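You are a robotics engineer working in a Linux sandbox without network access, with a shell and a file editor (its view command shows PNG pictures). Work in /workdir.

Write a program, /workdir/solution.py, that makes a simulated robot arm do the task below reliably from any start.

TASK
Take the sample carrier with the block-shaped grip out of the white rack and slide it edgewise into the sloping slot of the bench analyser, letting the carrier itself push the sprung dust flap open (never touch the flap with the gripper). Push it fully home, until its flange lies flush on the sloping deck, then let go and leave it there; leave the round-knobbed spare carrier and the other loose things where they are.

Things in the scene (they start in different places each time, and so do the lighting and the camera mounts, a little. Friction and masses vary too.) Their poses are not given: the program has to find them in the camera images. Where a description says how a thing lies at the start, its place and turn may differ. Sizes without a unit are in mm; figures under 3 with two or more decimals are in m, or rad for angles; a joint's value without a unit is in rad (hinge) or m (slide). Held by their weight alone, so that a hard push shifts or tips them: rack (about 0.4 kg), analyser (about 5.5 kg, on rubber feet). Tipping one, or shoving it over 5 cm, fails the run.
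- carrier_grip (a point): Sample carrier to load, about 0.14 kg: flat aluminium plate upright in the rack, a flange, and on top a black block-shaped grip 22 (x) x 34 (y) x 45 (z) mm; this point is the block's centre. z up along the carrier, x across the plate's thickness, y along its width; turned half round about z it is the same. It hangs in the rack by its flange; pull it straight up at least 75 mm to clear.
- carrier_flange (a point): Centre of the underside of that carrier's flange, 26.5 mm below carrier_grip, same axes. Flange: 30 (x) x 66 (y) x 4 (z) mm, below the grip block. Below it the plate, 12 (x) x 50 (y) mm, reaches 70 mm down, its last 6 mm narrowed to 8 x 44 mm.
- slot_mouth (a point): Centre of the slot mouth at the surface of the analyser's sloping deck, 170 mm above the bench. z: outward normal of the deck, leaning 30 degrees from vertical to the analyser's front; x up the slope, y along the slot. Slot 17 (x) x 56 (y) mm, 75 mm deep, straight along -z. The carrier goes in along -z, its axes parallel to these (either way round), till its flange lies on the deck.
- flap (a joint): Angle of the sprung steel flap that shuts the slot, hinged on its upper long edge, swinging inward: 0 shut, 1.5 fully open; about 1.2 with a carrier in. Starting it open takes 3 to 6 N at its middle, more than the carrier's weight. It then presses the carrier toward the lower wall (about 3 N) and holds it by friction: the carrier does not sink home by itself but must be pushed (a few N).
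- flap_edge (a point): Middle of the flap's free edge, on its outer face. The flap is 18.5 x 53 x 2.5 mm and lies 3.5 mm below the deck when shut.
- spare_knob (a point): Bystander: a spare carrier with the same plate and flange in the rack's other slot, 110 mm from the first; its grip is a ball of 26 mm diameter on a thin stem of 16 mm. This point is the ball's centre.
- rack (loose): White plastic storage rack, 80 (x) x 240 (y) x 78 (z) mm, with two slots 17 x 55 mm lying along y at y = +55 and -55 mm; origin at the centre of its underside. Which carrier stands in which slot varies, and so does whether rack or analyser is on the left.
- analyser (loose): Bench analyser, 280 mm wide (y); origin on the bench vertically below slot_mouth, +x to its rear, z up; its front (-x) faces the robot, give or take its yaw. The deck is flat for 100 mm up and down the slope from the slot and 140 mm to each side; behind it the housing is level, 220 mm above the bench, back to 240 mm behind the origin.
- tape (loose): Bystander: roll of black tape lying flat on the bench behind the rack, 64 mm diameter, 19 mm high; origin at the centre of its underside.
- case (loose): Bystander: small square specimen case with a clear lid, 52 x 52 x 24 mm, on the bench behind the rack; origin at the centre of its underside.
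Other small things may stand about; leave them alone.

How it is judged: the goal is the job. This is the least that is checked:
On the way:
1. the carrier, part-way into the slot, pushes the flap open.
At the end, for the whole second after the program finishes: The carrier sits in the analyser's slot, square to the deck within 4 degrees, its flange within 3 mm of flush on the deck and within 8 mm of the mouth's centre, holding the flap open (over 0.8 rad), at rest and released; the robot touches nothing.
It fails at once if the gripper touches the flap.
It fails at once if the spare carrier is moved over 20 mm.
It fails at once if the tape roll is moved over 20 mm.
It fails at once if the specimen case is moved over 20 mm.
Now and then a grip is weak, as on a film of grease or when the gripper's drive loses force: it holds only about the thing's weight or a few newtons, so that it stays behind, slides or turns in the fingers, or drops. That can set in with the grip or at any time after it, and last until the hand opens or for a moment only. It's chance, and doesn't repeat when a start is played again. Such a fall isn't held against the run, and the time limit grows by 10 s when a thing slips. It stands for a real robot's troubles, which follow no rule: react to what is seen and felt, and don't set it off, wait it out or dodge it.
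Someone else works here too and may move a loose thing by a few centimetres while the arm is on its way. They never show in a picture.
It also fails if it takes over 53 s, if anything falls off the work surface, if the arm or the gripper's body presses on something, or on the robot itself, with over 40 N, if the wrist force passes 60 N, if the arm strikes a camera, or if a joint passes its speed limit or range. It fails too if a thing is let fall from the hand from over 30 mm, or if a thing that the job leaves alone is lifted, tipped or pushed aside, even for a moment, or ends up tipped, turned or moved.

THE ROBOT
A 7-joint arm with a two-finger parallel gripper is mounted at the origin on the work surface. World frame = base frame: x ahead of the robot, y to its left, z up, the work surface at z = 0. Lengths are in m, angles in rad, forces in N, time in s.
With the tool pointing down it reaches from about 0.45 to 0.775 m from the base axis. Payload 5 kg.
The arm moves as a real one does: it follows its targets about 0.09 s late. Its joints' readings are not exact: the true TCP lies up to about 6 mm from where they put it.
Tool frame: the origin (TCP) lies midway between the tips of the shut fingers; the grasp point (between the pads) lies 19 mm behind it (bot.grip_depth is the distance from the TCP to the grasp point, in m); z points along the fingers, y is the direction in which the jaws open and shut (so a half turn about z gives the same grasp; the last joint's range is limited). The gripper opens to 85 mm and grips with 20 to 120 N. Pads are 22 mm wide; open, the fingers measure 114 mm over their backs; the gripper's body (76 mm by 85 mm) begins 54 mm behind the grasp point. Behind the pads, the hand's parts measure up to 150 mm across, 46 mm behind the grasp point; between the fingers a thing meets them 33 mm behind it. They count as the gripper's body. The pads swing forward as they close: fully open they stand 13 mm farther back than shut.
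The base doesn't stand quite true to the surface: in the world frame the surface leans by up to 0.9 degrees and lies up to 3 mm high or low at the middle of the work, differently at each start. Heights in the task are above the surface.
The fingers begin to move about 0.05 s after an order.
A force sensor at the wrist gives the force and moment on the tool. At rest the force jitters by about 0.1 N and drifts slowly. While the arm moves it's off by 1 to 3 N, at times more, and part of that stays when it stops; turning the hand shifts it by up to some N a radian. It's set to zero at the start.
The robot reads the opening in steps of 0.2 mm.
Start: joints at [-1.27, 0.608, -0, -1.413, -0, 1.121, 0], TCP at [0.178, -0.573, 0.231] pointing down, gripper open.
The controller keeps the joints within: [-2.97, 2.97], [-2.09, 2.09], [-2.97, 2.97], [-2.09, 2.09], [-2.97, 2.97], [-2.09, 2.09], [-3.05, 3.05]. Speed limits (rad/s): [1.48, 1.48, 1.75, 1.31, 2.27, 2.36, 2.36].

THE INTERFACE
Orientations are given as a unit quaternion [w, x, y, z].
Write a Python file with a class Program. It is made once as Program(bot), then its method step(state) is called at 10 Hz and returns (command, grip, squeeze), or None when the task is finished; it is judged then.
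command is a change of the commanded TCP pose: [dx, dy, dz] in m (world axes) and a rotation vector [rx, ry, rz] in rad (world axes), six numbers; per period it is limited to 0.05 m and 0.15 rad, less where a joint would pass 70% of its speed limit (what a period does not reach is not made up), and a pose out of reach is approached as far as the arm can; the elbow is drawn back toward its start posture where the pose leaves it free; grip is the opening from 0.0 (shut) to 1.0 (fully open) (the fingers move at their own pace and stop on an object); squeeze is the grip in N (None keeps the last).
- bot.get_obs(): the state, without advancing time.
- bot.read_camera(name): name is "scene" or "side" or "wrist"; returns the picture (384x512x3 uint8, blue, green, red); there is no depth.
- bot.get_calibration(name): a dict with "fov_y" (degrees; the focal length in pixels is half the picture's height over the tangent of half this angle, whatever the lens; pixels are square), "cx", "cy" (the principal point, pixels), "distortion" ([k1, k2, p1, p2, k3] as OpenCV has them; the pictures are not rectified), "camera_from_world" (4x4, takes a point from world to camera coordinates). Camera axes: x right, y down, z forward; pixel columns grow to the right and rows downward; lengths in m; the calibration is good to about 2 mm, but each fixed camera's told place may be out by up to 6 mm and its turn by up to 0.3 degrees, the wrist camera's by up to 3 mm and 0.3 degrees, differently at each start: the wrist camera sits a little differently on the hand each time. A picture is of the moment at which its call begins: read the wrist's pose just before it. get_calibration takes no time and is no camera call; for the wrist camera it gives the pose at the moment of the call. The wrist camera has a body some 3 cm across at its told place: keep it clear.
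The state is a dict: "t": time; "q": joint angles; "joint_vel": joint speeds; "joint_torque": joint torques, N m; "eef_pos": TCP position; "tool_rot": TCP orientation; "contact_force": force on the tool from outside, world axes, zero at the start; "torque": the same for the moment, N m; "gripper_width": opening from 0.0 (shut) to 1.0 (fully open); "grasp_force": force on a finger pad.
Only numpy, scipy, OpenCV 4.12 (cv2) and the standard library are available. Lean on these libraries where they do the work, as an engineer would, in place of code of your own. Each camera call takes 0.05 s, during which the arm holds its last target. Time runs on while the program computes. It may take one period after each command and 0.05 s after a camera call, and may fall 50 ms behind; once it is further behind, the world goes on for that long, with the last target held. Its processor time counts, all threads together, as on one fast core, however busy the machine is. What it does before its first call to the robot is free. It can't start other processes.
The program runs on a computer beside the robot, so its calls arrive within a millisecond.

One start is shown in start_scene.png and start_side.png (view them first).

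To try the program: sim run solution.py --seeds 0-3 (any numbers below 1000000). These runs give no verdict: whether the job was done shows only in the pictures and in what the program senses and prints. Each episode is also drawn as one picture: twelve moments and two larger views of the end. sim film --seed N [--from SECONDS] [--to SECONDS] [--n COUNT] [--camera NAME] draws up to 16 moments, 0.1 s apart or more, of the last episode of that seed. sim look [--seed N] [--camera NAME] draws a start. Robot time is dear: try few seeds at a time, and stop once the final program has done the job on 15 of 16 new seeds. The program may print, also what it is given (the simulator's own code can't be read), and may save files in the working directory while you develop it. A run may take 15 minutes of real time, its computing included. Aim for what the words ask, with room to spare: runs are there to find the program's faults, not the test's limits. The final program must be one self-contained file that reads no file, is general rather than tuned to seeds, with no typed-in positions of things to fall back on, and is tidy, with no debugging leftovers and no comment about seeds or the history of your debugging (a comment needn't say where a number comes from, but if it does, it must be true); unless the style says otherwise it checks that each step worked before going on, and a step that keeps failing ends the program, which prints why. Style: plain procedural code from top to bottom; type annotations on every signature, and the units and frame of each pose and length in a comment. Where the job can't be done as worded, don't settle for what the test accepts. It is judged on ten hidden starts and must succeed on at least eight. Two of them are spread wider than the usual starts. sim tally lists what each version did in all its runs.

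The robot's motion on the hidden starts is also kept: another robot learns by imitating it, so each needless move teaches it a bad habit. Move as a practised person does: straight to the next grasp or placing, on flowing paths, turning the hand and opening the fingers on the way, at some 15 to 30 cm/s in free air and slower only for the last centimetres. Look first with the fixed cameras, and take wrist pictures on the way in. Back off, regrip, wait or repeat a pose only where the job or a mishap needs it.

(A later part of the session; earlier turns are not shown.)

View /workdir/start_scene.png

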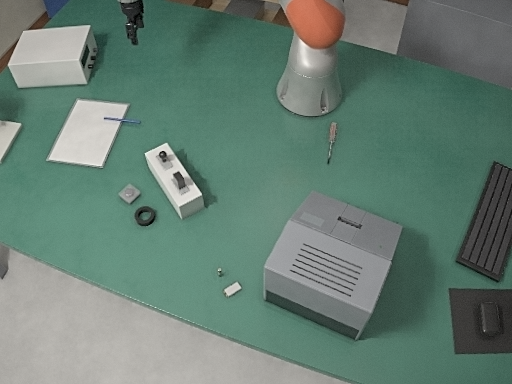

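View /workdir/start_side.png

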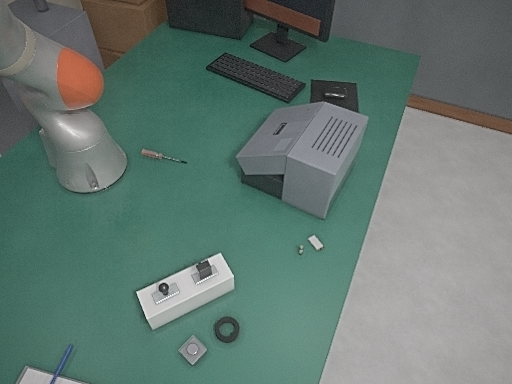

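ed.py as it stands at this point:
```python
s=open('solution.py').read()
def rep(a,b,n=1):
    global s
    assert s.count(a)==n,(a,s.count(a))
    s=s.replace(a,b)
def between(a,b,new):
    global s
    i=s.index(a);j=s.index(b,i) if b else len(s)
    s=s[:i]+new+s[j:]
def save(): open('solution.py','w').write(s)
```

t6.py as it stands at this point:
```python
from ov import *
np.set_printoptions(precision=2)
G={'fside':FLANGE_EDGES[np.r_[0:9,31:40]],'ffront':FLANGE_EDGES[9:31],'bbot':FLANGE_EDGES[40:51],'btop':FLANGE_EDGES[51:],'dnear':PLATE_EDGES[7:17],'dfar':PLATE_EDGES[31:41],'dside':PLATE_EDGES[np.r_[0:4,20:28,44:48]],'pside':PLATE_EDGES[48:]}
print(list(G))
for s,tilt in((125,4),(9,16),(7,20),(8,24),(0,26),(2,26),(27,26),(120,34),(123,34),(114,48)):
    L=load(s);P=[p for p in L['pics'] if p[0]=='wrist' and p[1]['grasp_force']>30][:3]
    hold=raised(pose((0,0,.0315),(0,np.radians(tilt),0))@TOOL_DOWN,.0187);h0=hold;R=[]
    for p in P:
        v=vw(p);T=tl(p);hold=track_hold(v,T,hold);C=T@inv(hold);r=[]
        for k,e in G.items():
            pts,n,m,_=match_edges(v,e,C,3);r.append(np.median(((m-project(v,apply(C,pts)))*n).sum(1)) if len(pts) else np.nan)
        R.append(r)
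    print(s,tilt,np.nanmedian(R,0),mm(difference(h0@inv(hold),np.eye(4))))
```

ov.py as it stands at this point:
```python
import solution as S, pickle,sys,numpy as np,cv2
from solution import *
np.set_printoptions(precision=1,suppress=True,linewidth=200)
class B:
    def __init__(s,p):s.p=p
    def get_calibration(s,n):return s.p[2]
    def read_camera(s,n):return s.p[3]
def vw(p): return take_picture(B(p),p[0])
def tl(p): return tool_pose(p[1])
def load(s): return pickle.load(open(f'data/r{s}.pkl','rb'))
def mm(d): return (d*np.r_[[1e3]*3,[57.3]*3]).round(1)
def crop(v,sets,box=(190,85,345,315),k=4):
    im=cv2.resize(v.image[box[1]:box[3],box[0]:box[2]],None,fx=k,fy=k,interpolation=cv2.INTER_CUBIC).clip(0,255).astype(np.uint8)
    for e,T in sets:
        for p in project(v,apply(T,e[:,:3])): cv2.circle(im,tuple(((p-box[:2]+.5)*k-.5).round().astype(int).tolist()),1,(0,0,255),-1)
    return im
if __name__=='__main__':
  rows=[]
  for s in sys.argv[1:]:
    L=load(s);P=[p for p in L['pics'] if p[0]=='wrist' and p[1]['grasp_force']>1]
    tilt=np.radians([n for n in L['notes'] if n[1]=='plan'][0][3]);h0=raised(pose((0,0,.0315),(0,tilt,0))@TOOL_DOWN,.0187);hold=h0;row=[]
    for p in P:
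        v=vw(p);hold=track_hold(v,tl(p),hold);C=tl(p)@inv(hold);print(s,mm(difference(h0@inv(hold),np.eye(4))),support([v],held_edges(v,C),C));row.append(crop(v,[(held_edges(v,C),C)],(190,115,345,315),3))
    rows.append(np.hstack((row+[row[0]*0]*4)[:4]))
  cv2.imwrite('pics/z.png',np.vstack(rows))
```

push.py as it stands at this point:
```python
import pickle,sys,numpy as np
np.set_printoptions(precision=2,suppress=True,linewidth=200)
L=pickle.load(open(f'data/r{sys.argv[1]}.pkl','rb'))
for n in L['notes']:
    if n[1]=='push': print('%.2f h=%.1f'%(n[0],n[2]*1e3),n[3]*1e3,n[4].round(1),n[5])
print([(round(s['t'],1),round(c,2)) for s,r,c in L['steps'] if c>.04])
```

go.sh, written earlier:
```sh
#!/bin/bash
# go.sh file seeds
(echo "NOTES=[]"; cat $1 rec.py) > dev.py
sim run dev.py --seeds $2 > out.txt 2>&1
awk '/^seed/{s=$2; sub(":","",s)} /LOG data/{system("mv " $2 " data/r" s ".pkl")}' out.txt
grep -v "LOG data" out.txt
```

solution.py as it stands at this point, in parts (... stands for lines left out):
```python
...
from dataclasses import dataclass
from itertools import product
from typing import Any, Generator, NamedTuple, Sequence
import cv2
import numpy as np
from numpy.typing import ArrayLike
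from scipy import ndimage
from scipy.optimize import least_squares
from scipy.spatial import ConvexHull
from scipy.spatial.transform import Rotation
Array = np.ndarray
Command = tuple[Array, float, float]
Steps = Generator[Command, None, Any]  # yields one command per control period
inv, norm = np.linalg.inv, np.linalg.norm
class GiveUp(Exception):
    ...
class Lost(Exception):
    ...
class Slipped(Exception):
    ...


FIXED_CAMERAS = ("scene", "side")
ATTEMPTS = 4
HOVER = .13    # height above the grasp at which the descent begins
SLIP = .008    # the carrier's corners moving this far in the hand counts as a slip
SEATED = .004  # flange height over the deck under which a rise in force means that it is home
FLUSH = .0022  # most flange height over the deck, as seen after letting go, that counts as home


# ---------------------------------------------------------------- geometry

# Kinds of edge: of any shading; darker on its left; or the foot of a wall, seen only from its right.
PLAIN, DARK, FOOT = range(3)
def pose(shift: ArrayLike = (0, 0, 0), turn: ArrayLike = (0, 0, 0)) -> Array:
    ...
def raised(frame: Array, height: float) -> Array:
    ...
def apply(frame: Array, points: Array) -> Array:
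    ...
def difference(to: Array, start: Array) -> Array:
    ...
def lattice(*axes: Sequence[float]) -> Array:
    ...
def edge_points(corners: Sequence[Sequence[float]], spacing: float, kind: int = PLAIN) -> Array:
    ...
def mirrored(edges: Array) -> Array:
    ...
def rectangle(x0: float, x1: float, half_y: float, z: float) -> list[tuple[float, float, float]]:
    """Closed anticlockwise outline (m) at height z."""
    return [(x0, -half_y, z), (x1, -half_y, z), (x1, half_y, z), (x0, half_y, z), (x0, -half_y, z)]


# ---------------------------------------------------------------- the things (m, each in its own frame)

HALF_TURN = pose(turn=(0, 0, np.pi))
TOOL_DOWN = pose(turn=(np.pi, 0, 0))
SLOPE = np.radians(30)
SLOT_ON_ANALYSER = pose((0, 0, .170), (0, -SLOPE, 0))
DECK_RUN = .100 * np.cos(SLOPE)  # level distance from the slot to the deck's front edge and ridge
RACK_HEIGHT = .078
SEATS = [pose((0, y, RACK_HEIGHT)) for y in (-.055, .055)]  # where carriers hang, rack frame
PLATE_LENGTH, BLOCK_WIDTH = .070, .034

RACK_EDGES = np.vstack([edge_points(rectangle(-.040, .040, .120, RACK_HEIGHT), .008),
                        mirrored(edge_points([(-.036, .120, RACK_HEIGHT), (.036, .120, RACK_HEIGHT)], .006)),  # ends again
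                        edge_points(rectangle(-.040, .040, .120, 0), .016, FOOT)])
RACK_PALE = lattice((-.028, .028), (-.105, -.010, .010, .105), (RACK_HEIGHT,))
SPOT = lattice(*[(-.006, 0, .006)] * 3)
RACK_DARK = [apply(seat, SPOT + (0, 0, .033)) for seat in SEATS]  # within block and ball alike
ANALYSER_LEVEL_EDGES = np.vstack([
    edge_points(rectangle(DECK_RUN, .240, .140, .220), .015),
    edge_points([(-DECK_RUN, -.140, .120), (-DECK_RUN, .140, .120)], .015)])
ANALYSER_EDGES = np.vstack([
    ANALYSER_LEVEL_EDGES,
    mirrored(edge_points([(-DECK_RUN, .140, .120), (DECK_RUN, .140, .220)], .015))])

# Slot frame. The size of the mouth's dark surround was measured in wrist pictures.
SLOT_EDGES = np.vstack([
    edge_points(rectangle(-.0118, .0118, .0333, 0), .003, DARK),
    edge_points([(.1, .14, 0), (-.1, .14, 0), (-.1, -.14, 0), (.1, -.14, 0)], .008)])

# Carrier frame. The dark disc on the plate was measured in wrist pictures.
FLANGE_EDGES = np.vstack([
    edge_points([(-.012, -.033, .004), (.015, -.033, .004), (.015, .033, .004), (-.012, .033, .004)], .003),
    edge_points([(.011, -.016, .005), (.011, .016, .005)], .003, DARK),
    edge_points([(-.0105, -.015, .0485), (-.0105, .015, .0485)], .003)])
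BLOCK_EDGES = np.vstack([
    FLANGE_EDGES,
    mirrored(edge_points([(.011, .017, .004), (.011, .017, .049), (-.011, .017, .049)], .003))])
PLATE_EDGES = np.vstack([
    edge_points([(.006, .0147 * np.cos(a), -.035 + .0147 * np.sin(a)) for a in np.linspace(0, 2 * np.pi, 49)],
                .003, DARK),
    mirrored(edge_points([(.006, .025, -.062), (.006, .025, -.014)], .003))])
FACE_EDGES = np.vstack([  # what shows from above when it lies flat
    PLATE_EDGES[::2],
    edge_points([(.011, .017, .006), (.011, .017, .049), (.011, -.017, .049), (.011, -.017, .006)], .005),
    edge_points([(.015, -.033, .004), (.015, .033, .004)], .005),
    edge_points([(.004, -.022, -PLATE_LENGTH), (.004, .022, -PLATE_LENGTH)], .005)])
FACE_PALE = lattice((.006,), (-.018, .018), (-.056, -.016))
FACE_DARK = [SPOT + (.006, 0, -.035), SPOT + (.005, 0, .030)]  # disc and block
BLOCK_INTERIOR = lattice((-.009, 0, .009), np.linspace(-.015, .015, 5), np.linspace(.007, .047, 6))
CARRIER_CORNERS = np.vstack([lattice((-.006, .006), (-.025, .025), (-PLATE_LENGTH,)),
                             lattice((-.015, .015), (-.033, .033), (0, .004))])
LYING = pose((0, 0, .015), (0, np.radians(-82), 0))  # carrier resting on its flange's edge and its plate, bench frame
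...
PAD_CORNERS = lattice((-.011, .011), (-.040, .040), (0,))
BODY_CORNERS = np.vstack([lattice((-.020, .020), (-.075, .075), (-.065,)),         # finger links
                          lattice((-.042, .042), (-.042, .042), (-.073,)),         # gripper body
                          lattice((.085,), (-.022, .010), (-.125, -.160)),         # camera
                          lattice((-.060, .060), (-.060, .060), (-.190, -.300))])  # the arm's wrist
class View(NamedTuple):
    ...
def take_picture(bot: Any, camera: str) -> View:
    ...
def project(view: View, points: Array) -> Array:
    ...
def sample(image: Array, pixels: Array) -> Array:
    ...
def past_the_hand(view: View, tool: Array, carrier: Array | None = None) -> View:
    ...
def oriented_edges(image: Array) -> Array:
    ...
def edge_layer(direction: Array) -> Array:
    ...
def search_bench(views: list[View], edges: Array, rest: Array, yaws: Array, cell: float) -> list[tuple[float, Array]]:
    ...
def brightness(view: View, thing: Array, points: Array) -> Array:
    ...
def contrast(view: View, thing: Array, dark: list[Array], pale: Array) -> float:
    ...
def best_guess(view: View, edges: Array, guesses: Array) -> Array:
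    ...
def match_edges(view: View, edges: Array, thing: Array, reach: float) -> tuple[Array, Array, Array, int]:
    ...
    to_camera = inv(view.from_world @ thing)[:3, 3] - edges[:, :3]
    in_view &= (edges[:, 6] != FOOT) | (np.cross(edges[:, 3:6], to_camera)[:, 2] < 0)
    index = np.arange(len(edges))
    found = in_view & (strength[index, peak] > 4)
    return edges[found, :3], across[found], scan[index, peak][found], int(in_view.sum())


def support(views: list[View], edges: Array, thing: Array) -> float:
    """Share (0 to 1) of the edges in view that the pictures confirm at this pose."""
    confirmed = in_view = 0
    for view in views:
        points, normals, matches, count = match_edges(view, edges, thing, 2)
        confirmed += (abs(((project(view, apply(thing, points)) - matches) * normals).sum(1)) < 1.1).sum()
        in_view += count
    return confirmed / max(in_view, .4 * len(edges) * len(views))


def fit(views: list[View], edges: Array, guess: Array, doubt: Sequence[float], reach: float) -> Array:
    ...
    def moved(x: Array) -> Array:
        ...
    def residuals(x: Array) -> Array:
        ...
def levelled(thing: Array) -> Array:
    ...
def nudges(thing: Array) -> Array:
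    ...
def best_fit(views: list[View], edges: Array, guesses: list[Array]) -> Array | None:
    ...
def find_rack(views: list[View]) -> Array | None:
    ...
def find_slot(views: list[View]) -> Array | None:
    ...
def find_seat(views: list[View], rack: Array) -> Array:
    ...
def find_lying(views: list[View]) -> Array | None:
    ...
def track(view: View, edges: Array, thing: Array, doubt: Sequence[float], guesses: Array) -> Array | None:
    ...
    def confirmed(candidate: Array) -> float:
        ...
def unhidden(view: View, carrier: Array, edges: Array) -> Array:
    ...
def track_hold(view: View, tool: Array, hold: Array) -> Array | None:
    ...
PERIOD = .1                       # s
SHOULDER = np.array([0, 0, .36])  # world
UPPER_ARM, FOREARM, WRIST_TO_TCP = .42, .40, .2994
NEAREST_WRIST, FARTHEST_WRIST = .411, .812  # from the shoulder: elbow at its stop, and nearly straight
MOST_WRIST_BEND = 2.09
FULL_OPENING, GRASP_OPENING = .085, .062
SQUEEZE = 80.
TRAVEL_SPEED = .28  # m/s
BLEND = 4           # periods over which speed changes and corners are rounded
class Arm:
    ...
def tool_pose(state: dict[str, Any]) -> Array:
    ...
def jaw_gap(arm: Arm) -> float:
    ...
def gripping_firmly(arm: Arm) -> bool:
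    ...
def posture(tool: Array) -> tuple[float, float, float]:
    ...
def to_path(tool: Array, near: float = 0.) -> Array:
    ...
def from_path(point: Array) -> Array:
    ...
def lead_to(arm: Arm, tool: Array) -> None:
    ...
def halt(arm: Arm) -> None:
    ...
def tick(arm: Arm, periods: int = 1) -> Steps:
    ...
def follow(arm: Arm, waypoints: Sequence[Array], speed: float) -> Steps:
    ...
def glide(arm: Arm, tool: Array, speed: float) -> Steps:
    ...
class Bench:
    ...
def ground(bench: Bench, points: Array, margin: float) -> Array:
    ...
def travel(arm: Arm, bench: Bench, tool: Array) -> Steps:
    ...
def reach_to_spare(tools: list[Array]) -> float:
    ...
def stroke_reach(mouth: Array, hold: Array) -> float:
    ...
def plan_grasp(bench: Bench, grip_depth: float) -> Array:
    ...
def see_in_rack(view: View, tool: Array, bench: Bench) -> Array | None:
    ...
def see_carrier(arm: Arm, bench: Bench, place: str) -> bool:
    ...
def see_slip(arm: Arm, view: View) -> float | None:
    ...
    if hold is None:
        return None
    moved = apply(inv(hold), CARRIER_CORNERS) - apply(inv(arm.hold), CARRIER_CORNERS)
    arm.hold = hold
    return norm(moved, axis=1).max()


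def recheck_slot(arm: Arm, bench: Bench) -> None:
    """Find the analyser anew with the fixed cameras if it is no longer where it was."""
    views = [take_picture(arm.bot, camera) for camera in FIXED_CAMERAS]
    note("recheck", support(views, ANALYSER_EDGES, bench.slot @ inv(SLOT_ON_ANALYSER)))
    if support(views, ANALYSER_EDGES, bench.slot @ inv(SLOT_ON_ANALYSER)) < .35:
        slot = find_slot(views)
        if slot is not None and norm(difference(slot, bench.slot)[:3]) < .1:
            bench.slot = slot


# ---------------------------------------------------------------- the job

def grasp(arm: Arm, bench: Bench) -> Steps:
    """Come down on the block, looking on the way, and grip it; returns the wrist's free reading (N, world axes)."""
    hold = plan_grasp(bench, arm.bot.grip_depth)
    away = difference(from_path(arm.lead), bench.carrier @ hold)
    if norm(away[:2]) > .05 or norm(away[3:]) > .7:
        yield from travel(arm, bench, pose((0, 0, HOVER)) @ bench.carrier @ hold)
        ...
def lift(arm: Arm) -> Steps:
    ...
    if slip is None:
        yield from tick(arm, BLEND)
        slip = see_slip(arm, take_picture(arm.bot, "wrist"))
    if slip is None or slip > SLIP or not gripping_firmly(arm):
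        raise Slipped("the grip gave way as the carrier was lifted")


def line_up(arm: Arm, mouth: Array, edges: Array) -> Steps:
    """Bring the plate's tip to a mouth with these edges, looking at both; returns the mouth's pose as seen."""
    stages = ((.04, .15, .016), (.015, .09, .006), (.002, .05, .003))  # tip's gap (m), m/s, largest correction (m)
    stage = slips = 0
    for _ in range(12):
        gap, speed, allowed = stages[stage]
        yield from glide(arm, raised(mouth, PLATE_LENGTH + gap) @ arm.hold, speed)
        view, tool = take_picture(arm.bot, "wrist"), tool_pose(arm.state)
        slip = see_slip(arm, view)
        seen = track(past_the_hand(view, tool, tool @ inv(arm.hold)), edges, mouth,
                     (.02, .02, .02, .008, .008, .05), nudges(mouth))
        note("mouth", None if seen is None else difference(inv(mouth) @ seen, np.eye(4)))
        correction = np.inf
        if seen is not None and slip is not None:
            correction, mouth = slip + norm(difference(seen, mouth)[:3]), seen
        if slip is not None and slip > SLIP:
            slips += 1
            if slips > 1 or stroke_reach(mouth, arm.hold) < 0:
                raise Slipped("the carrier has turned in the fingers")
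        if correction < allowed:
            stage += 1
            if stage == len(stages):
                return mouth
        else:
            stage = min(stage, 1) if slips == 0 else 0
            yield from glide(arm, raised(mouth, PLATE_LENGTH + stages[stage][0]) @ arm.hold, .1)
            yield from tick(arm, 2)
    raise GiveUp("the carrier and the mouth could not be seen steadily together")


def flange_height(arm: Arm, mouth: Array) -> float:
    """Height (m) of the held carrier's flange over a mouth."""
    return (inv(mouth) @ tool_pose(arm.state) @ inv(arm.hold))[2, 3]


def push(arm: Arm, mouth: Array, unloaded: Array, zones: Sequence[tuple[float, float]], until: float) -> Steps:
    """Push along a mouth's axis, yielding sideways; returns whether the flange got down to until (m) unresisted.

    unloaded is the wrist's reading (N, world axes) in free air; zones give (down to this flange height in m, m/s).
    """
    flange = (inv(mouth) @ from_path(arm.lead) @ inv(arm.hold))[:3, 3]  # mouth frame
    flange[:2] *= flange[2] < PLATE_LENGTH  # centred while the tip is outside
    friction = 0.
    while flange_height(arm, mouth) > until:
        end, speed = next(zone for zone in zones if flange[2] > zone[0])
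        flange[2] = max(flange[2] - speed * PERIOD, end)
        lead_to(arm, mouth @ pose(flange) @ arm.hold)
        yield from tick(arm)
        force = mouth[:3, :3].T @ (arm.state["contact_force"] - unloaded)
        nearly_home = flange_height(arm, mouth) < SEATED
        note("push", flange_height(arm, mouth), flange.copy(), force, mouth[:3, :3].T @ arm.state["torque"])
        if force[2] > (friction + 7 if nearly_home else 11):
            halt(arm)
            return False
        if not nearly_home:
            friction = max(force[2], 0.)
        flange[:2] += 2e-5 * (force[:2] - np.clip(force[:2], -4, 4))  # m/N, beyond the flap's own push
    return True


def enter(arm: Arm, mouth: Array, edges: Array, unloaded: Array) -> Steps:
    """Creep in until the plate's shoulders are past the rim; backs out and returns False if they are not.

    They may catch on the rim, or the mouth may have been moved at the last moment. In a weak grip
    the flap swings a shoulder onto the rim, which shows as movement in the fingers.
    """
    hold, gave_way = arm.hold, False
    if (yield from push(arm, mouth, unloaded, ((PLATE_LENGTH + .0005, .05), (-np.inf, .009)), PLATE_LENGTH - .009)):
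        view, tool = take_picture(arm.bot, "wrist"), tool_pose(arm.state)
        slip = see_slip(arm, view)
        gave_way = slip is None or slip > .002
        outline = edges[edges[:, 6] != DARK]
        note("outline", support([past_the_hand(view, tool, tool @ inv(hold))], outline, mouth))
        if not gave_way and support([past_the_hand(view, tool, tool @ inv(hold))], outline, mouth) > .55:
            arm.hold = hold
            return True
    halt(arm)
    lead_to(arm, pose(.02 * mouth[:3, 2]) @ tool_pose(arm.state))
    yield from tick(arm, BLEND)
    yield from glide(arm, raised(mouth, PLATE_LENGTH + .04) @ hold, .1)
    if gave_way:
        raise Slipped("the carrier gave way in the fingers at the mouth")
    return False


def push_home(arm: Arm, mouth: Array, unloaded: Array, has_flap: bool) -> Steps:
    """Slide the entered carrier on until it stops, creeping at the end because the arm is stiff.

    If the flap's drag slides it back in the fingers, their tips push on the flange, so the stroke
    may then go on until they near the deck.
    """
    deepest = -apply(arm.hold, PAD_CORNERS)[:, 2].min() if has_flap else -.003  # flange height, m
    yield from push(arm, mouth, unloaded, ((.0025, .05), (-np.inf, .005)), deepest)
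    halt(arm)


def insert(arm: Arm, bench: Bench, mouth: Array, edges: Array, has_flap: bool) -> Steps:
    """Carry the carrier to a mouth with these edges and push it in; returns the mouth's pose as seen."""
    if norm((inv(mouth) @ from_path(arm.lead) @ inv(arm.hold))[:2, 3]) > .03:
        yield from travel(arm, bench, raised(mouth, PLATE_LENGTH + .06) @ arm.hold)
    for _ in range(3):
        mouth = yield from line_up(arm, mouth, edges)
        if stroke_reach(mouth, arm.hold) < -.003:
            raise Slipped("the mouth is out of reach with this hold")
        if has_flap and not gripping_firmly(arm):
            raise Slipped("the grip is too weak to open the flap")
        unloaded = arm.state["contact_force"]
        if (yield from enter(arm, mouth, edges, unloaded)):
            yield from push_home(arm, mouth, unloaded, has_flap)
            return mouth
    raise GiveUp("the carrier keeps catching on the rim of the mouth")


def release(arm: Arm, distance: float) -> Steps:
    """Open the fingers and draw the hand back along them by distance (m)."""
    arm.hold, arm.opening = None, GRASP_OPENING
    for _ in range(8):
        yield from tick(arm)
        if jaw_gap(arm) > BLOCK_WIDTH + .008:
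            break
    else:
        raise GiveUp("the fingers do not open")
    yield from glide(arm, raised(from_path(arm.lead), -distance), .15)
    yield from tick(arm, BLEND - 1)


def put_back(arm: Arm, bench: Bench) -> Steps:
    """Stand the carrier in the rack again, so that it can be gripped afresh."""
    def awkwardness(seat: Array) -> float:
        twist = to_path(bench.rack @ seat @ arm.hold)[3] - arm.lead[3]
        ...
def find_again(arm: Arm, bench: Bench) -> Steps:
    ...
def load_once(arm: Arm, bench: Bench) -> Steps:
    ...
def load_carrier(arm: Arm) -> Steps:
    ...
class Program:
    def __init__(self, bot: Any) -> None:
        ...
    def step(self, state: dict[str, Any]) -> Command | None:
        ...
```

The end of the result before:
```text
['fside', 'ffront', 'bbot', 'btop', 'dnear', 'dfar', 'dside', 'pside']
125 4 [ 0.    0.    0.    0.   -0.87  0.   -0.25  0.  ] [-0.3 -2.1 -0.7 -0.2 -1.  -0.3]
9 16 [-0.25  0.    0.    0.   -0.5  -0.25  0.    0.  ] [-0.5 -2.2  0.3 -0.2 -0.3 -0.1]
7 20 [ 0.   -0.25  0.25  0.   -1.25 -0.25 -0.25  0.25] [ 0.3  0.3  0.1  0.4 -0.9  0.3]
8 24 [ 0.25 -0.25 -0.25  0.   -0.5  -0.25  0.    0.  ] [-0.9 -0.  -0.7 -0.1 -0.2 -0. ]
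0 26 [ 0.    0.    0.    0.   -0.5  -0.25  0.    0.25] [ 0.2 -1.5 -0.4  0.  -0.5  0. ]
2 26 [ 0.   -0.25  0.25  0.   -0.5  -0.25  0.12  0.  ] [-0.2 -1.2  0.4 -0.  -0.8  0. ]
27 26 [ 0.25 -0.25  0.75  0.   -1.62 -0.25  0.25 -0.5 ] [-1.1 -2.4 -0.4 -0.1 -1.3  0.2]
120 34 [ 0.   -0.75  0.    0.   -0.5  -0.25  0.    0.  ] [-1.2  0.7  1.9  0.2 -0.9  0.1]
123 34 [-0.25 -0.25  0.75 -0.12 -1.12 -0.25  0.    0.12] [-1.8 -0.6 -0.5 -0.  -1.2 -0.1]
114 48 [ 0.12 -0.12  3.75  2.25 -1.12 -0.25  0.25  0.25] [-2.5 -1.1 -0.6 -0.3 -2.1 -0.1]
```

```bash
cd /workdir; python3 - <<'E'
from ed import *
rep(".0147 * np.cos(a), -.035 + .0147 * np.sin(a)",".0146 * np.cos(a), -.0357 + .0146 * np.sin(a)")
rep('''def support(views: list[View], edges: Array, thing: Array) -> float:
    """Share (0 to 1) of the edges in view that the pictures confirm at this pose."""''','''def support(views: list[View], edges: Array, thing: Array, tolerance: float = 1.1) -> float:
    """Share (0 to 1) of the edges in view that the pictures confirm at this pose, within tolerance (pixels)."""''')
rep("match_edges(view, edges, thing, 2)","match_edges(view, edges, thing, np.ceil(tolerance))")
rep("sum(1)) < 1.1).sum()","sum(1)) < tolerance).sum()")
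rep("""        outline = edges[edges[:, 6] != DARK]
        note("outline", support([past_the_hand(view, tool, tool @ inv(hold))], outline, mouth))
        if not gave_way and support([past_the_hand(view, tool, tool @ inv(hold))], outline, mouth) > .55:
""","""        in_place = support([past_the_hand(view, tool, tool @ inv(hold))], edges[edges[:, 6] != DARK], mouth, 2.5)
        note("outline", in_place)
        if not gave_way and in_place > .6:
""")
save()
E
python3 t6.py 2>/dev/null; ./go.sh solution.py 100-107 | grep -vE "drawn|see slot"
```

```text
['fside', 'ffront', 'bbot', 'btop', 'dnear', 'dfar', 'dside', 'pside']
125 4 [-0.25  0.    0.    0.   -0.5   0.    0.    0.  ] [-0.2 -2.  -0.3 -0.2 -0.7 -0.3]
9 16 [-0.25  0.    0.    0.    0.    0.    0.25  0.25] [-0.5 -2.2  0.5 -0.3  0.1 -0. ]
7 20 [-0.25 -0.25  0.25  0.   -0.75 -0.25  0.    0.25] [ 0.3  0.2  0.2  0.4 -0.5  0.3]
8 24 [ 0.   -0.12  0.    0.    0.    0.    0.25  0.  ] [-0.9 -0.  -0.6 -0.1  0.2 -0. ]
0 26 [ 0.    0.    0.    0.25 -0.25 -0.25  0.25  0.25] [ 0.2 -1.5 -0.3 -0.  -0.1  0.1]
2 26 [-0.25 -0.25  0.25  0.    0.    0.    0.25  0.  ] [-0.2 -1.2  0.5 -0.1 -0.4  0.1]
27 26 [ 0.25 -0.25  0.75  0.   -1.12 -0.25  0.25 -0.5 ] [-1.2 -2.4 -0.3 -0.1 -0.8  0.2]
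120 34 [ 0.   -0.5   0.5   0.25  0.   -0.25  0.25  0.25] [-1.5  0.7  1.9  0.1 -0.6  0.1]
123 34 [-0.25 -0.25  0.75  0.   -0.5  -0.25  0.25  0.25] [-2.  -0.7 -0.5 -0.  -0.8 -0.1]
114 48 [ 0.    0.    3.75  2.25 -0.25 -0.25  0.5   0.25] [-2.6 -1.1 -0.4 -0.3 -1.5 -0.1]
seed 100: ran (26.5 s, 0.35 s of it while the program computed)
  peaks (forces smoothed over 0.04 s; joint_speed as a share of its limit): {'wrist_N': 13.9, 'joint_speed': 0.5}
  printed:
    0.00 plan 0.038 26.0 0.6691 rack
    2.27 see rack [ 1.4 -0.2  7.7 -0.1  0.1 -0.5]
    2.52 see rack [-1.   1.4 -2.8  0.1  0.1 -0.1]
    2.88 see rack [-0.2 -0.4 -1.2 -0.1  0.1 -0.2]
    3.62 recheck 0.801
    4.42 hold [-0.7 -0.5  1.1 -0.2  0.6 -0.1]
    6.47 hold [-0.8 -0.1 -0.5 -0.  -0.5 -0.1]
    6.47 mouth [ 3.6 -0.   3.1 -0.3  0.1 -0.3]
    6.72 hold [ 0.1  0.   0.   0.   0.  -0.1]
    6.72 mouth [ 0.5 -0.8 -0.9 -0.2  0.1  0. ]
    7.08 hold [-0.  -0.  -0.1  0.  -0.  -0.1]
    7.08 mouth [ 1.  -0.2  0.2 -0.  -0.   0. ]
    8.53 hold [-1.8 -0.   0.4  0.   1.5  0.1]
    8.53 outline 1.0
    Gripping afresh: the carrier gave way in the fingers at the mouth.
    11.07 hold [-1.5  0.2 -1.7 -0.2  0.3  0. ]
    11.07 mouth [-1.6 -0.1  0.4 -0.2  0.6  0.2]
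    11.32 hold [ 0.1  0.1  0.1 -0.1  0.2  0. ]
    11.32 mouth [ 0.4  0.2 -1.2 -0.   0.1 -0. ]
    11.68 hold [0.1 0.  0.1 0.  0.1 0. ]
    11.68 mouth [ 0.6  0.7  0.2 -0.1 -0.  -0. ]
    13.12 hold [-0.   0.  -0.  -0.  -0.1  0. ]
    13.12 outline 0.9789
    15.97 plan 0.038 26.0 0.6559 rack
    16.07 see rack [-0.2 -0.2 -0.4  0.1 -0.9  1. ]
    16.43 see rack [-0.1  0.1 -0.4  0.1  0.2 -0.9]
    17.25 recheck 0.801
    18.05 hold [ 0.5 -0.5  0.1 -0.3  0.3 -0.1]
    20.10 hold [-0.5 -0.2 -0.3  0.  -0.3 -0.1]
    20.10 mouth [ 3.5  0.1  3.  -0.2  0.2 -0.4]
    20.35 hold [ 0.  -0.   0.   0.   0.  -0.1]
    20.35 mouth [ 0.5 -0.9 -0.8 -0.2  0.1  0.1]
    20.70 hold [-0.  -0.  -0.1  0.  -0.1 -0.1]
    20.70 mouth [ 1.1 -0.3  0.2 -0.  -0.  -0. ]
    22.15 hold [-0.2 -0.  -0.1 -0.   0.   0.1]
    22.15 outline 1.0
    25.00 final [-2.3 -0.3  1.  -0.2 -0.7 -0.2]
    The carrier is home.
seed 101: ran (14.95 s, 0.35 s of it while the program computed)
  peaks (forces smoothed over 0.04 s; joint_speed as a share of its limit): {'wrist_N': 18.7, 'joint_speed': 0.57}
  printed:
    0.00 plan 0.038 18.0 -0.0824 rack
    4.17 see rack [-1.1 -1.   7.  -0.1 -0.1  0.3]
    4.42 see rack [ 0.2  0.2  0.7 -0.  -0.  -0.4]
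    4.77 see rack [ 0.5  0.2 -0.   0.  -0.  -0. ]
    5.52 recheck 0.7184
    6.32 hold [-0.  -1.5 -0.6 -0.  -0.1  0.1]
    8.47 hold [-0.5  0.  -0.3 -0.1 -0.3  0.1]
    8.47 mouth [-2.3  1.3  5.5 -0.5 -0.7 -0. ]
    8.80 hold [-0.   0.1 -0.1 -0.  -0.1  0. ]
    8.80 mouth [ 0.1  0.5 -0.4 -0.3 -0.4  0.2]
    9.15 hold [-0.1  0.  -0.1 -0.1 -0.1 -0. ]
    9.15 mouth [ 0.2  0.2 -0.3 -0.2 -0.3  0.2]
    10.60 hold [ 0.   0.   0.1 -0.1  0.1 -0. ]
    10.60 outline 1.0
    13.45 final [-3.   0.3 -0.5  0.6 -0.4 -0.1]
    The carrier is home.
seed 102: stopped at 7.85 s: the force at the wrist passed 60 N (7.85 s, 0.25 s of it while the program computed)
  peaks (forces smoothed over 0.04 s; joint_speed as a share of its limit): {'wrist_N': 60.1, 'joint_speed': 0.56}; upsets: ['analyser was moved 26 mm at 7.7 s']
  printed:
    0.00 plan 0.032 28.0 0.5239 rack
    2.25 see rack [-1.8 -6.1 -1.6  0.   0.  -0.3]
    2.60 see rack [-1.   0.6 -1.2  0.   0.1 -0.3]
    2.95 see rack [-0.9 -0.1 -1.3 -0.   0.  -0.2]
    3.70 recheck 0.4806
    4.50 hold [ 0.3 -0.2  0.1  0.1 -0.1  0.1]
    6.75 hold [-0.3 -0.   0.1 -0.  -0.6  0.1]
    6.75 mouth [-2.4 -1.3 -0.4 -0.5 -0.2 -0.7]
    7.10 hold [-0.  -0.  -0.   0.  -0.   0.1]
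    7.10 mouth [ 0.3 -0.3 -0.3  0.1 -0.   0.1]
    7.45 hold [0.2 0.  0.1 0.  0.1 0.1]
    7.45 mouth [ 0.3  0.3  0.2 -0.   0.  -0. ]
seed 103: ran (14.52 s, 0.27 s of it while the program computed)
  peaks (forces smoothed over 0.04 s; joint_speed as a share of its limit): {'wrist_N': 12.54, 'joint_speed': 0.39}; upsets: ['analyser was moved 18 mm at 1.8 s']
  printed:
    0.00 plan 0.038 26.0 -0.2277 rack
    3.37 see rack [-3.   1.  -0.2 -0.  -0.1 -0.8]
    3.72 see rack [-0.4  0.5 -0.7 -0.  -0.1 -0.4]
    4.07 see rack [ 0.2  0.2 -0.2 -0.   0.1  0. ]
    4.82 recheck 0.3641
    5.62 hold [-1.  -1.9 -0.9 -0.3 -0.  -0. ]
    7.57 hold [-0.2 -0.1  0.  -0.1 -0.3 -0.1]
    7.57 mouth [ -4.2 -18.7   1.4  -0.1  -0.2  -0.5]
    8.02 hold [-0.1  0.  -0.1  0.  -0.  -0.1]
    8.02 mouth [ 0.6  0.1 -0.4  0.  -0.2 -0. ]
    8.27 hold [-0.  -0.   0.   0.  -0.  -0.1]
    8.27 mouth [ 0.  -0.   0.1  0.  -0.1 -0. ]
    8.62 hold [-0. -0. -0.  0. -0. -0.]
    8.62 mouth [ 0.3  0.2 -0.  -0.1 -0.1 -0. ]
    10.07 hold [ 0.  -0.   0.2 -0.   0.3 -0. ]
    10.07 outline 1.0
    13.02 final [-3.5 -0.1 -0.5 -0.1  0.4 -0.3]
    The carrier is home.
seed 104: ran (12.85 s, 0.25 s of it while the program computed)
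  peaks (forces smoothed over 0.04 s; joint_speed as a share of its limit): {'wrist_N': 10.41, 'joint_speed': 0.45}
  printed:
    0.00 plan 0.038 26.0 0.5325 rack
    2.75 see rack [ 3.7 -2.8  2.5  0.2  0.1 -0.4]
    3.10 see rack [-0.4  0.4 -0.7 -0.1  0.1  0.2]
    3.35 see rack [ 0.2  0.1 -0.1  0.   0.1  0.2]
    4.10 recheck 0.6699
    4.90 hold [-0.2 -0.  -0.3  0.1  0.1 -0. ]
    6.35 hold [-0.9  0.1 -0.4 -0.  -0.7 -0. ]
    6.35 mouth [ 0.9 -3.3  3.6 -0.4 -0.2 -0.2]
    6.60 hold [-0.2 -0.  -0.1 -0.  -0.1 -0. ]
    6.60 mouth [ 0.  -0.   0.  -0.1 -0.   0. ]
    6.95 hold [ 0.  0.  0.  0. -0. -0.]
    6.95 mouth [ 0.2  0.1  0.1  0.1  0.  -0. ]
    8.40 hold [-0.1 -0.   0.  -0.1  0.1  0. ]
    8.40 outline 1.0
    11.35 final [-1.5 -0.7 -0.   0.2 -0.9  0.1]
    The carrier is home.
seed 105: ran (12.78 s, 0.28 s of it while the program computed)
  peaks (forces smoothed over 0.04 s; joint_speed as a share of its limit): {'wrist_N': 13.36, 'joint_speed': 0.37}
  printed:
    0.00 plan 0.038 26.0 0.4023 rack
    2.18 see rack [ 3.1 -1.8  4.4 -0.1  0.1  1.1]
    2.43 see rack [-0.4  0.7 -1.1  0.   0.1 -1.3]
    2.78 see rack [-0.  -0.  -0.9 -0.   0.  -0.1]
    3.53 recheck 0.665
    4.33 hold [-0.6 -3.4  0.5  0.   0.5 -0.1]
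    6.58 hold [-1.  -0.1 -0.6 -0.1 -0.8  0. ]
    6.58 mouth [ 3.6 -1.3  1.3 -0.1  0.2  0.4]
    6.83 hold [0.  0.1 0.  0.  0.1 0.1]
    6.83 mouth [ 0.2 -0.7 -0.5  0.1  0.2 -0.2]
    7.18 hold [-0.1 -0.  -0.1  0.1 -0.   0. ]
    7.18 mouth [ 0.4 -0.5  0.3  0.2  0.  -0.1]
    8.63 hold [-0.1 -0.  -0.1  0.  -0.   0. ]
    8.63 outline 1.0
    11.28 final [-2.2  0.1  1.9 -0.2  0.4  0.4]
    The carrier is home.
seed 106: ran (14.07 s, 0.28 s of it while the program computed)
  peaks (forces smoothed over 0.04 s; joint_speed as a share of its limit): {'wrist_N': 14.46, 'joint_speed': 0.62}
  printed:
    0.00 plan 0.038 20.0 -0.5156 rack
    3.58 see rack [ 2.7 -0.8  6.8  0.1 -0.  -0.6]
    3.83 see rack [-0.2  0.2 -0.5  0.  -0.  -0.1]
    4.17 see rack [-0.3  0.2 -1.2  0.1  0.1 -0.5]
    4.92 recheck 0.5825
    5.72 hold [-0.8 -0.9 -1.1  0.  -0.1 -0.1]
    7.67 hold [-0.7 -0.1 -0.3  0.1 -0.6  0. ]
    7.67 mouth [-2.2  1.2  3.7  0.5 -0.5 -1. ]
    7.92 hold [ 0.2  0.   0.4  0.  -0.   0. ]
    7.92 mouth [-0.   0.1 -0.5 -0.  -0.4  0.1]
    8.28 hold [ 0.1  0.   0.1  0.  -0.  -0. ]
    8.28 mouth [ 0.2 -0.1 -0.1 -0.  -0.1  0. ]
    9.72 hold [ 0.1 -0.1  0.1 -0.   0.2  0.1]
    9.72 outline 1.0
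    12.57 final [-3.7  0.4 -0.5  0.2  0.3 -0.4]
    The carrier is home.
seed 107: ran (20.34 s, 0.34 s of it while the program computed)
  peaks (forces smoothed over 0.04 s; joint_speed as a share of its limit): {'wrist_N': 12.78, 'joint_speed': 0.36}
  printed:
    0.00 plan 0.038 24.0 0.3357 rack
    2.46 see rack [-0.6 -2.3  3.1 -0.   0.1 -0.5]
    2.71 see rack [-0.3  0.5 -0.9  0.   0.   0. ]
    3.06 see rack [-0.4  0.  -0.6  0.   0.  -0.3]
    3.81 recheck 0.5437
    4.61 hold [-0.3 -1.4 -0.1 -0.   0.3  0.1]
    Gripping afresh: the grip gave way as the carrier was lifted.
    4.76 hold [-0.  0. -0. -0.  0.  0.]
    4.76 mouth None
    5.09 hold [ 0.1  0.   0.1 -0.1  0.1  0.1]
    5.09 mouth [-0.1  0.6 -0.3 -0.2  0.2  0.1]
    5.34 hold [-0.1  0.  -0.1 -0.1 -0.   0. ]
    5.34 mouth [ 0.  -0.   0.3  0.1  0.   0. ]
    5.69 hold [ 0.  0.  0.  0. -0.  0.]
    5.69 mouth [-0.1  0.1 -0.7 -0.2 -0.   0. ]
    7.14 hold [ 0. -0. -0.  0. -0.  0.]
    7.14 outline 1.0
    10.49 plan 0.038 26.0 0.3291 rack
    10.59 see rack [-0.7  0.2 -2.1  0.5 -0.4 -0.9]
    10.94 see rack [ 0.8 -0.   1.  -0.   0.2  0.6]
    11.69 recheck 0.5583
    12.49 hold [-0.3 -1.5 -0.2 -0.2  0.4 -0. ]
    13.74 hold [-0.1 -0.1  0.   0.  -0.2 -0. ]
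    13.74 mouth [ 3.1 -0.7  2.  -0.3  0.2  0. ]
    13.99 hold [-0.3 -0.  -0.1  0.  -0.3  0. ]
    13.99 mouth [ 0.1 -0.2 -0.   0.  -0.1  0. ]
    14.34 hold [-0.2 -0.1 -0.2  0.1 -0.1  0. ]
    14.34 mouth [ 0.3  0.1  0.  -0.1 -0.1 -0.1]
    15.79 hold [-0.3 -0.  -0.2 -0.1 -0.1  0. ]
    15.79 outline 1.0
    18.84 final [-2.6  0.3 -0.8  0.3 -1.  -0.2]
    The carrier is home.
8 run
```

```bash
cd /workdir; ./go.sh solution.py 102 "('none',99,(1,1,1))" | tail -9; sim film --seed 102 --from 7.2 --to 7.9 --n 8 --camera wrist | cut -d' ' -f2 | xargs -I{} cp {} pics/z.png
python3 - <<'E'
from ov import *
import re
for s,t in((3,2.1),(20,1.8),(24,1.8),(27,2.1),(103,1.8),(123,1.8),(23,7.2),(125,8.5)):
    L=load(s);V=[vw(p) for p in L['pics'][:2]];A=find_slot(V)@inv(SLOT_ON_ANALYSER)
    ts=[x[0]['t'] for x in L['steps']];P=np.array([x[0]['eef_pos'] for x in L['steps']])
    p=np.array([np.interp(t,ts,P[:,k]) for k in range(3)]);print(s,apply(inv(A),p)*1e3)
E
```

View /workdir/pics/z.png

```text
    7.08 hold [-0.1 -0.  -0.1  0.  -0.   0. ]
    7.08 mouth [ 0.3 -0.3 -0.3  0.   0.1  0.1]
    7.43 hold [0.1 0.  0.  0.  0.  0. ]
    7.43 mouth [0.2 0.2 0.1 0.  0.  0. ]
    7.58 h 78.9 [-0.  -0.  70.5] [ 0.1 -0.5  0.9] [-0.   0.8 -0.2]
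    7.68 h 75.0 [ 0.   0.  69.6] [-0.5 -0.4  0.3] [ 0.1  0.5 -0.1]
    7.78 h 72.5 [ 0.   0.  68.7] [ 3.8 -4.6 61.9] [-1.6 48.5  3. ]
seed 102 drawn, picture: /workdir/pics/film_97_102.png
1 run
3 [  59.2 -131.9  254.5]
20 [ -34.  -118.6  249.3]
24 [-102.8 -105.   230. ]
27 [-124.1 -100.3  231. ]
103 [-116.1  -24.9  228.2]
123 [ -83.1 -185.4  240. ]
23 [-66.8  -0.2 274.7]
125 [-37.8   0.4 239.3]
```

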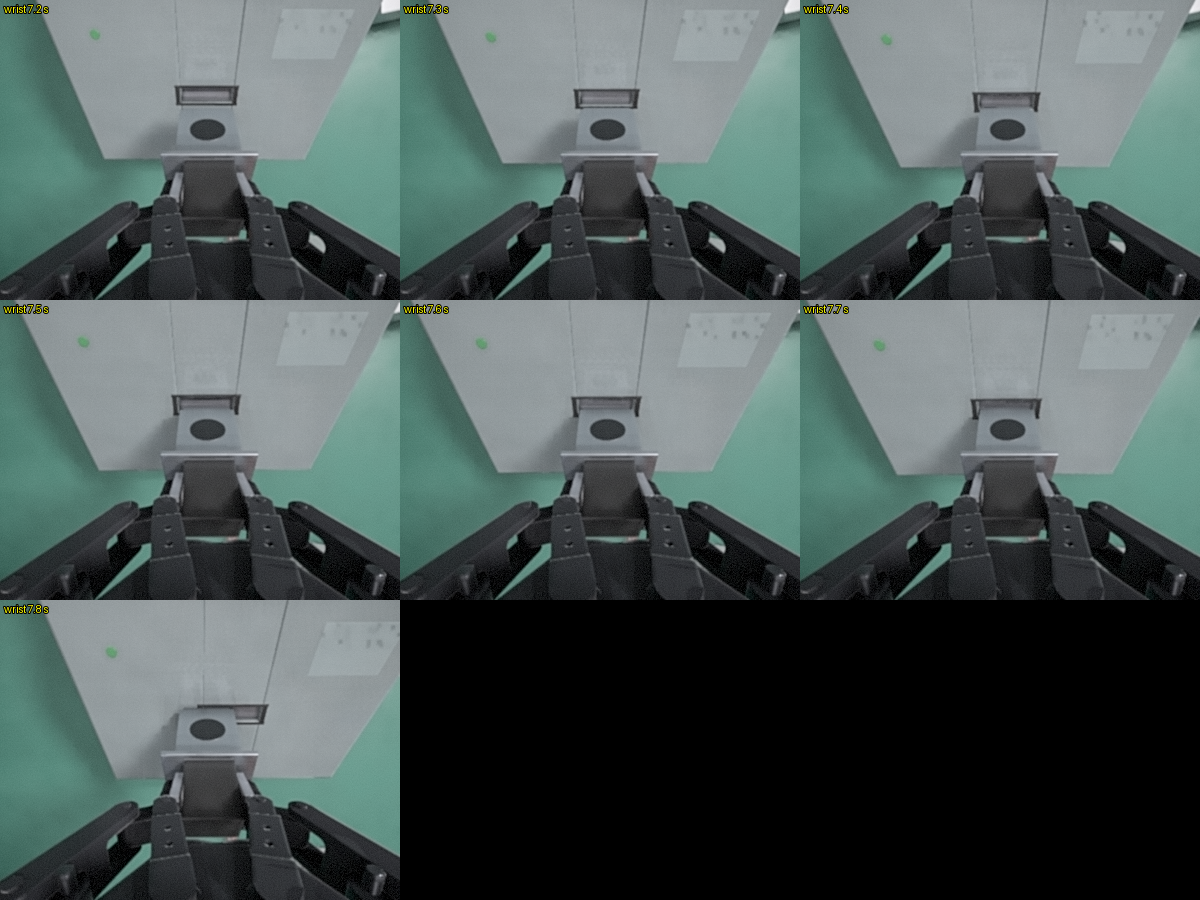

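```bash
cd /workdir; python3 - <<'E'
from ed import *
between("def line_up","def push_home",'''def flange_height(arm: Arm, mouth: Array) -> float:
    """Height (m) of the held carrier's flange over a mouth."""
    return (inv(mouth) @ tool_pose(arm.state) @ inv(arm.hold))[2, 3]


def push(arm: Arm, mouth: Array, unloaded: Array, zones: Sequence[tuple[float, float]], until: float) -> Steps:
    """Push along a mouth's axis, yielding sideways; returns whether the flange got down to until (m) unresisted.

    unloaded is the wrist's reading (N, world axes) in free air; zones give (down to this flange height in m, m/s).
    """
    flange = (inv(mouth) @ from_path(arm.lead) @ inv(arm.hold))[:3, 3]  # mouth frame
    flange[:2] *= flange[2] < PLATE_LENGTH  # centred while the tip is outside
    drag = 0.  # N
    while flange_height(arm, mouth) > until:
        end, speed = next(zone for zone in zones if flange[2] > zone[0])
        flange[2] = max(flange[2] - speed * PERIOD, end)
        lead_to(arm, mouth @ pose(flange) @ arm.hold)
        yield from tick(arm)
        force = mouth[:3, :3].T @ (arm.state["contact_force"] - unloaded)
        height = flange_height(arm, mouth)
        note("push", height, flange.copy(), force, mouth[:3, :3].T @ arm.state["torque"])
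        at_the_flap = SEATED < height < PLATE_LENGTH - .001
        if force[2] > (11 if at_the_flap else drag + 7):
            halt(arm)
            return False
        if at_the_flap:
            drag = max(force[2], 0.)
        flange[:2] += 2e-5 * (force[:2] - np.clip(force[:2], -4, 4))  # m/N, beyond the flap's own push
    return True


def back_out(arm: Arm, mouth: Array) -> Steps:
    """Withdraw the carrier from contact with a mouth, straight along its axis."""
    halt(arm)
    lead_to(arm, pose(.025 * mouth[:3, 2]) @ tool_pose(arm.state))
    yield from tick(arm, BLEND)


def line_up(arm: Arm, mouth: Array, edges: Array) -> Steps:
    """Bring the plate's tip to a mouth with these edges, looking at both; returns the mouth's pose as seen."""
    stages = ((.04, .016), (.015, .006), (.007, .003))  # tip's gap, and the largest correction to go on with (m)
    stage = slips = 0
    for _ in range(12):
        gap, allowed = stages[stage]
        if stage < 2:
            yield from glide(arm, raised(mouth, PLATE_LENGTH + gap) @ arm.hold, (.15, .09)[stage])
        elif not (yield from push(arm, mouth, arm.state["contact_force"], CREEP, PLATE_LENGTH + gap)):
            yield from back_out(arm, mouth)
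            stage = 1
        view, tool = take_picture(arm.bot, "wrist"), tool_pose(arm.state)
        slip = see_slip(arm, view)
        seen = track(past_the_hand(view, tool, tool @ inv(arm.hold)), edges, mouth,
                     (.02, .02, .02, .008, .008, .05), nudges(mouth))
        note("mouth", None if seen is None else difference(inv(mouth) @ seen, np.eye(4)))
        correction = np.inf
        if seen is not None and slip is not None:
            correction, mouth = slip + norm(difference(seen, mouth)[:3]), seen
        if slip is not None and slip > SLIP:
            slips += 1
            if slips > 1 or stroke_reach(mouth, arm.hold) < 0:
                raise Slipped("the carrier has turned in the fingers")
        if correction < allowed and flange_height(arm, mouth) < PLATE_LENGTH + gap + .06:
            stage += 1
            if stage == len(stages):
                return mouth
        else:
            stage = min(stage, 1) if slips == 0 else 0
            yield from glide(arm, raised(mouth, PLATE_LENGTH + stages[stage][0]) @ arm.hold, .1)
            yield from tick(arm, 2)
    raise GiveUp("the carrier and the mouth could not be seen steadily together")


def enter(arm: Arm, mouth: Array, edges: Array, unloaded: Array) -> Steps:
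    """Creep in until the plate's shoulders are past the rim; backs out and returns False if they are not.

    They may catch on the rim, or the mouth may have been moved at the last moment. In a weak grip
    the flap swings a shoulder onto the rim, which shows as movement in the fingers.
    """
    hold, gave_way = arm.hold, False
    if (yield from push(arm, mouth, unloaded, CREEP, PLATE_LENGTH - .009)):
        view, tool = take_picture(arm.bot, "wrist"), tool_pose(arm.state)
        slip = see_slip(arm, view)
        gave_way = slip is None or slip > .002
        in_place = support([past_the_hand(view, tool, tool @ inv(hold))], edges[edges[:, 6] != DARK], mouth, 2.5)
        note("outline", in_place)
        if not gave_way and in_place > .6:
            arm.hold = hold
            return True
    yield from back_out(arm, mouth)
    if gave_way:
        raise Slipped("the carrier gave way in the fingers at the mouth")
    return False


''')
rep("if correction < allowed and flange_height(arm, mouth) < PLATE_LENGTH + gap + .06:","if correction < allowed:")
rep("# ---------------------------------------------------------------- the job\n","""# ---------------------------------------------------------------- the job

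# Speed zones for push. The arm is stiff (about 40 N/mm), so it creeps wherever the deck may be met: at the rim,
# at the flange's seating, and just short of the mouth in case the analyser has been shifted since the last look.
CREEP = ((PLATE_LENGTH + .001, .011), (-np.inf, .009))
SLIDE = ((.0025, .05), (-np.inf, .005))

""")
rep("((.0025, .05), (-np.inf, .005)), deepest","SLIDE, deepest")
rep("until it stops, creeping at the end because the arm is stiff.","until it stops.")
rep("FLUSH = .0022  #","FLUSH = .003   #")
between("def recheck_slot","# ---------------------------------------------------------------- the job",'''def recheck_slot(arm: Arm, bench: Bench) -> None:
    """Find the analyser anew with the fixed cameras if it is no longer where it was."""
    def confirmed(slot: Array) -> float:
        return support(views, ANALYSER_EDGES, slot @ inv(SLOT_ON_ANALYSER))

    views = [take_picture(arm.bot, camera) for camera in FIXED_CAMERAS]
    if confirmed(bench.slot) < .45:
        slot = find_slot(views)
        if slot is not None and confirmed(slot) > confirmed(bench.slot) + .1:
            bench.slot = slot


''')
save()
E
./go.sh solution.py 102,23,125,108 | grep -vE "drawn|see |hold"; python3 push.py 108 | head -32
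```

```text
seed 102: ran (17.09 s, 0.39 s of it while the program computed)
  peaks (forces smoothed over 0.04 s; joint_speed as a share of its limit): {'wrist_N': 25.44, 'joint_speed': 0.56}; upsets: ['analyser was moved 26 mm at 8.4 s']
  printed:
    0.00 plan 0.032 28.0 0.5239 rack
    6.80 mouth [-2.3 -1.3 -0.3 -0.5 -0.2 -0.7]
    7.15 mouth [ 0.3 -0.3 -0.3  0.   0.   0.1]
    8.20 mouth [ 0.3  0.3  0.4  0.   0.2 -0.1]
    9.05 mouth [ -4.8 -25.4   2.1  -0.1  -0.1  -0. ]
    9.69 mouth [-0.1 -0.1 -0.2 -0.  -0.   0. ]
    9.94 mouth [ 0.1  0.1  0.   0.  -0.  -0. ]
    10.99 mouth [0.1 0.3 0.2 0.1 0.3 0. ]
    12.74 outline 1.0
    15.59 final [-3.3 -0.5  0.   0.2  0.  -0.6]
    The carrier is home.
seed 23: ran (16.42 s, 0.33 s of it while the program computed)
  peaks (forces smoothed over 0.04 s; joint_speed as a share of its limit): {'wrist_N': 13.77, 'joint_speed': 0.38}; upsets: ['analyser was moved 27 mm at 7.5 s']
  printed:
    0.00 plan 0.0379 26.0 0.5078 rack
    6.87 mouth [ 7.4 -5.7  2.3 -0.7 -0.3 -0.1]
    7.22 mouth [ 0.3 -0.4  0.7 -0.2 -0.1 -0.1]
    7.47 mouth [ 0.1  0.3 -0.2  0.  -0.1 -0.1]
    8.52 mouth [14.6 21.6 -7.9 -0.   0.4  0.2]
    9.12 mouth [-0.3 -0.1 -0.   0.  -0.2 -0.1]
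    9.38 mouth [-0.  -0.1  0.2 -0.  -0.1 -0.1]
    10.43 mouth [ 0.4  0.3  0.3 -0.1  0.2  0. ]
    12.18 outline 1.0
    14.93 final [-3.8 -0.7 -0.4  0.2  0.2  0.3]
    The carrier is home.
seed 125: ran (18.82 s, 0.37 s of it while the program computed)
  peaks (forces smoothed over 0.04 s; joint_speed as a share of its limit): {'wrist_N': 14.0, 'joint_speed': 0.41}; upsets: ['analyser was moved 32 mm at 9.5 s']
  printed:
    0.00 plan 0.038 26.0 1.0083 rack
    6.87 mouth [ 2.1 -0.7  0.3  0.3 -0.2 -0.7]
    7.22 mouth [ 0.2 -0.5  0.4 -0.1 -0.   0.1]
    8.27 mouth [ 0.2  0.2  0.1  0.  -0.2 -0.2]
    10.02 outline 0.0556
    10.57 mouth [ 20.1  21.8 -11.8  -0.    0.2   0.1]
    11.22 mouth [-0.1 -0.1  0.  -0.   0.  -0.1]
    11.47 mouth [ 0.  -0.  -0.1 -0.   0.   0.1]
    12.52 mouth [ 0.4  0.1  0.   0.1 -0.3 -0.2]
    14.27 outline 1.0
    17.32 final [-3.9  0.3 -0.9  0.2  0.3 -0.5]
    The carrier is home.
seed 108: ran (15.58 s, 0.38 s of it while the program computed)
  peaks (forces smoothed over 0.04 s; joint_speed as a share of its limit): {'wrist_N': 30.72, 'joint_speed': 0.41}; upsets: ['analyser was moved 27 mm at 7.4 s']
  printed:
    0.00 plan 0.038 26.0 0.9192 rack
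    6.29 mouth [ 5.9 -1.3 -4.5 -0.4 -0.9 -1.1]
    6.64 mouth [ 0.3 -0.5 -0.1 -0.   0.  -0.1]
    7.99 mouth [-11.  -23.8   7.6   0.2   0.4   0.4]
    8.53 mouth [-0.1  0.1 -0.6  0.2 -0.2 -0.2]
    9.68 mouth [ 0.2  0.6  0.1 -0.1 -0.  -0. ]
    11.43 outline 1.0
    14.08 final [-2.8 -0.1  1.1  0.1  0.4 -0.2]
    The carrier is home.
4 run
6.79 h=103.2 [-0.    0.   84.12] [ 0.9 -1.5  0. ] [ 0.    0.16 -0.01]
6.89 h=95.3 [ 0.    0.   83.02] [ 1.8 -1.2 -1.5] [-0.01  0.12  0.  ]
6.99 h=89.0 [ 0.    0.   81.92] [ 0.2 -1.6 -1. ] [-0.01  0.11 -0.  ]
7.09 h=84.8 [ 0.    0.   80.82] [ 1.1 -1.6 -0.7] [-0.01  0.1   0.01]
7.19 h=82.3 [ 0.    0.   79.72] [ 1.  -1.4 -0.7] [-0.    0.12  0.01]
7.29 h=81.1 [ 0.    0.   78.62] [ 1.2 -1.2 -0.6] [-0.    0.13 -0.  ]
7.39 h=80.0 [ 0.    0.   77.52] [ 1.  -1.7 -0.6] [-0.01  0.11  0.01]
7.49 h=78.9 [ 0.    0.   76.42] [ 0.7 -1.6 -0.6] [-0.01  0.13  0.01]
7.59 h=78.2 [ 0.    0.   75.32] [ 2.3 -4.8 33. ] [-0.51  2.69  0.28]
8.68 h=87.5 [ 0.   0.  84.5] [-0.3  0.4  0.6] [0.01 0.09 0.  ]
8.78 h=85.8 [ 0.   0.  83.4] [-0.2 -0.5  0.7] [-0.05  0.13  0.01]
8.88 h=84.6 [ 0.   0.  82.3] [ 0.  -0.4  0.7] [-0.04  0.13  0.01]
8.98 h=83.6 [ 0.   0.  81.2] [-0.  -0.1  0.6] [0.02 0.12 0.  ]
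9.08 h=82.6 [ 0.   0.  80.1] [-0.4  0.2  0.6] [-0.    0.11  0.  ]
9.18 h=81.5 [ 0.  0. 79.] [0.1 0.2 0.8] [-0.    0.1   0.01]
9.28 h=80.4 [ 0.   0.  77.9] [-0.3  0.1  0.8] [-0.03  0.1   0.01]
9.38 h=79.3 [ 0.   0.  76.8] [-0.5 -0.   0.5] [-0.    0.12  0.02]
9.48 h=78.2 [ 0.   0.  75.7] [-0.2  0.2  0.8] [-0.01  0.12  0.01]
9.58 h=77.1 [ 0.   0.  74.6] [-0.  -0.1  0.6] [-0.02  0.13 -0.  ]
9.68 h=76.0 [ 0.   0.  73.5] [-0.4  0.   0.7] [-0.01  0.12 -0.  ]
9.83 h=74.8 [-0.   -0.   72.37] [ 0.5 -0.3 -0.2] [-0.01  0.12 -0.  ]
9.93 h=73.7 [ 0.    0.   71.27] [ 0.5  0.2 -0.2] [-0.01  0.12  0.01]
10.03 h=72.7 [ 0.  0. 71.] [ 0.7  0.  -0.1] [0.   0.11 0.01]
10.13 h=71.8 [ 0.   0.  70.1] [ 0.7 -0.5 -0.4] [-0.01  0.09  0.01]
10.23 h=71.0 [ 0.   0.  69.2] [ 0.4 -0.3 -0.1] [-0.01  0.12  0.01]
10.33 h=70.2 [ 0.   0.  68.3] [ 0.5 -0.1  0.3] [-0.02  0.11  0.01]
10.43 h=69.4 [ 0.   0.  67.4] [ 0.5 -0.3 -0. ] [-0.03  0.11  0.02]
10.53 h=68.5 [ 0.   0.  66.5] [ 0.4 -0.4 -0.2] [-0.02  0.13  0.02]
10.63 h=67.6 [ 0.   0.  65.6] [0.2 0.1 3.5] [-0.05  0.39 -0.  ]
10.73 h=66.8 [ 0.   0.  64.7] [ 0.9 -0.1  4.1] [-0.07  0.37  0.02]
10.83 h=65.9 [ 0.   0.  63.8] [ 0.2 -0.3  4. ] [-0.01  0.49  0.01]
10.93 h=65.0 [ 0.   0.  62.9] [-0.  -0.6  4.1] [-0.02  0.58 -0.01]
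```

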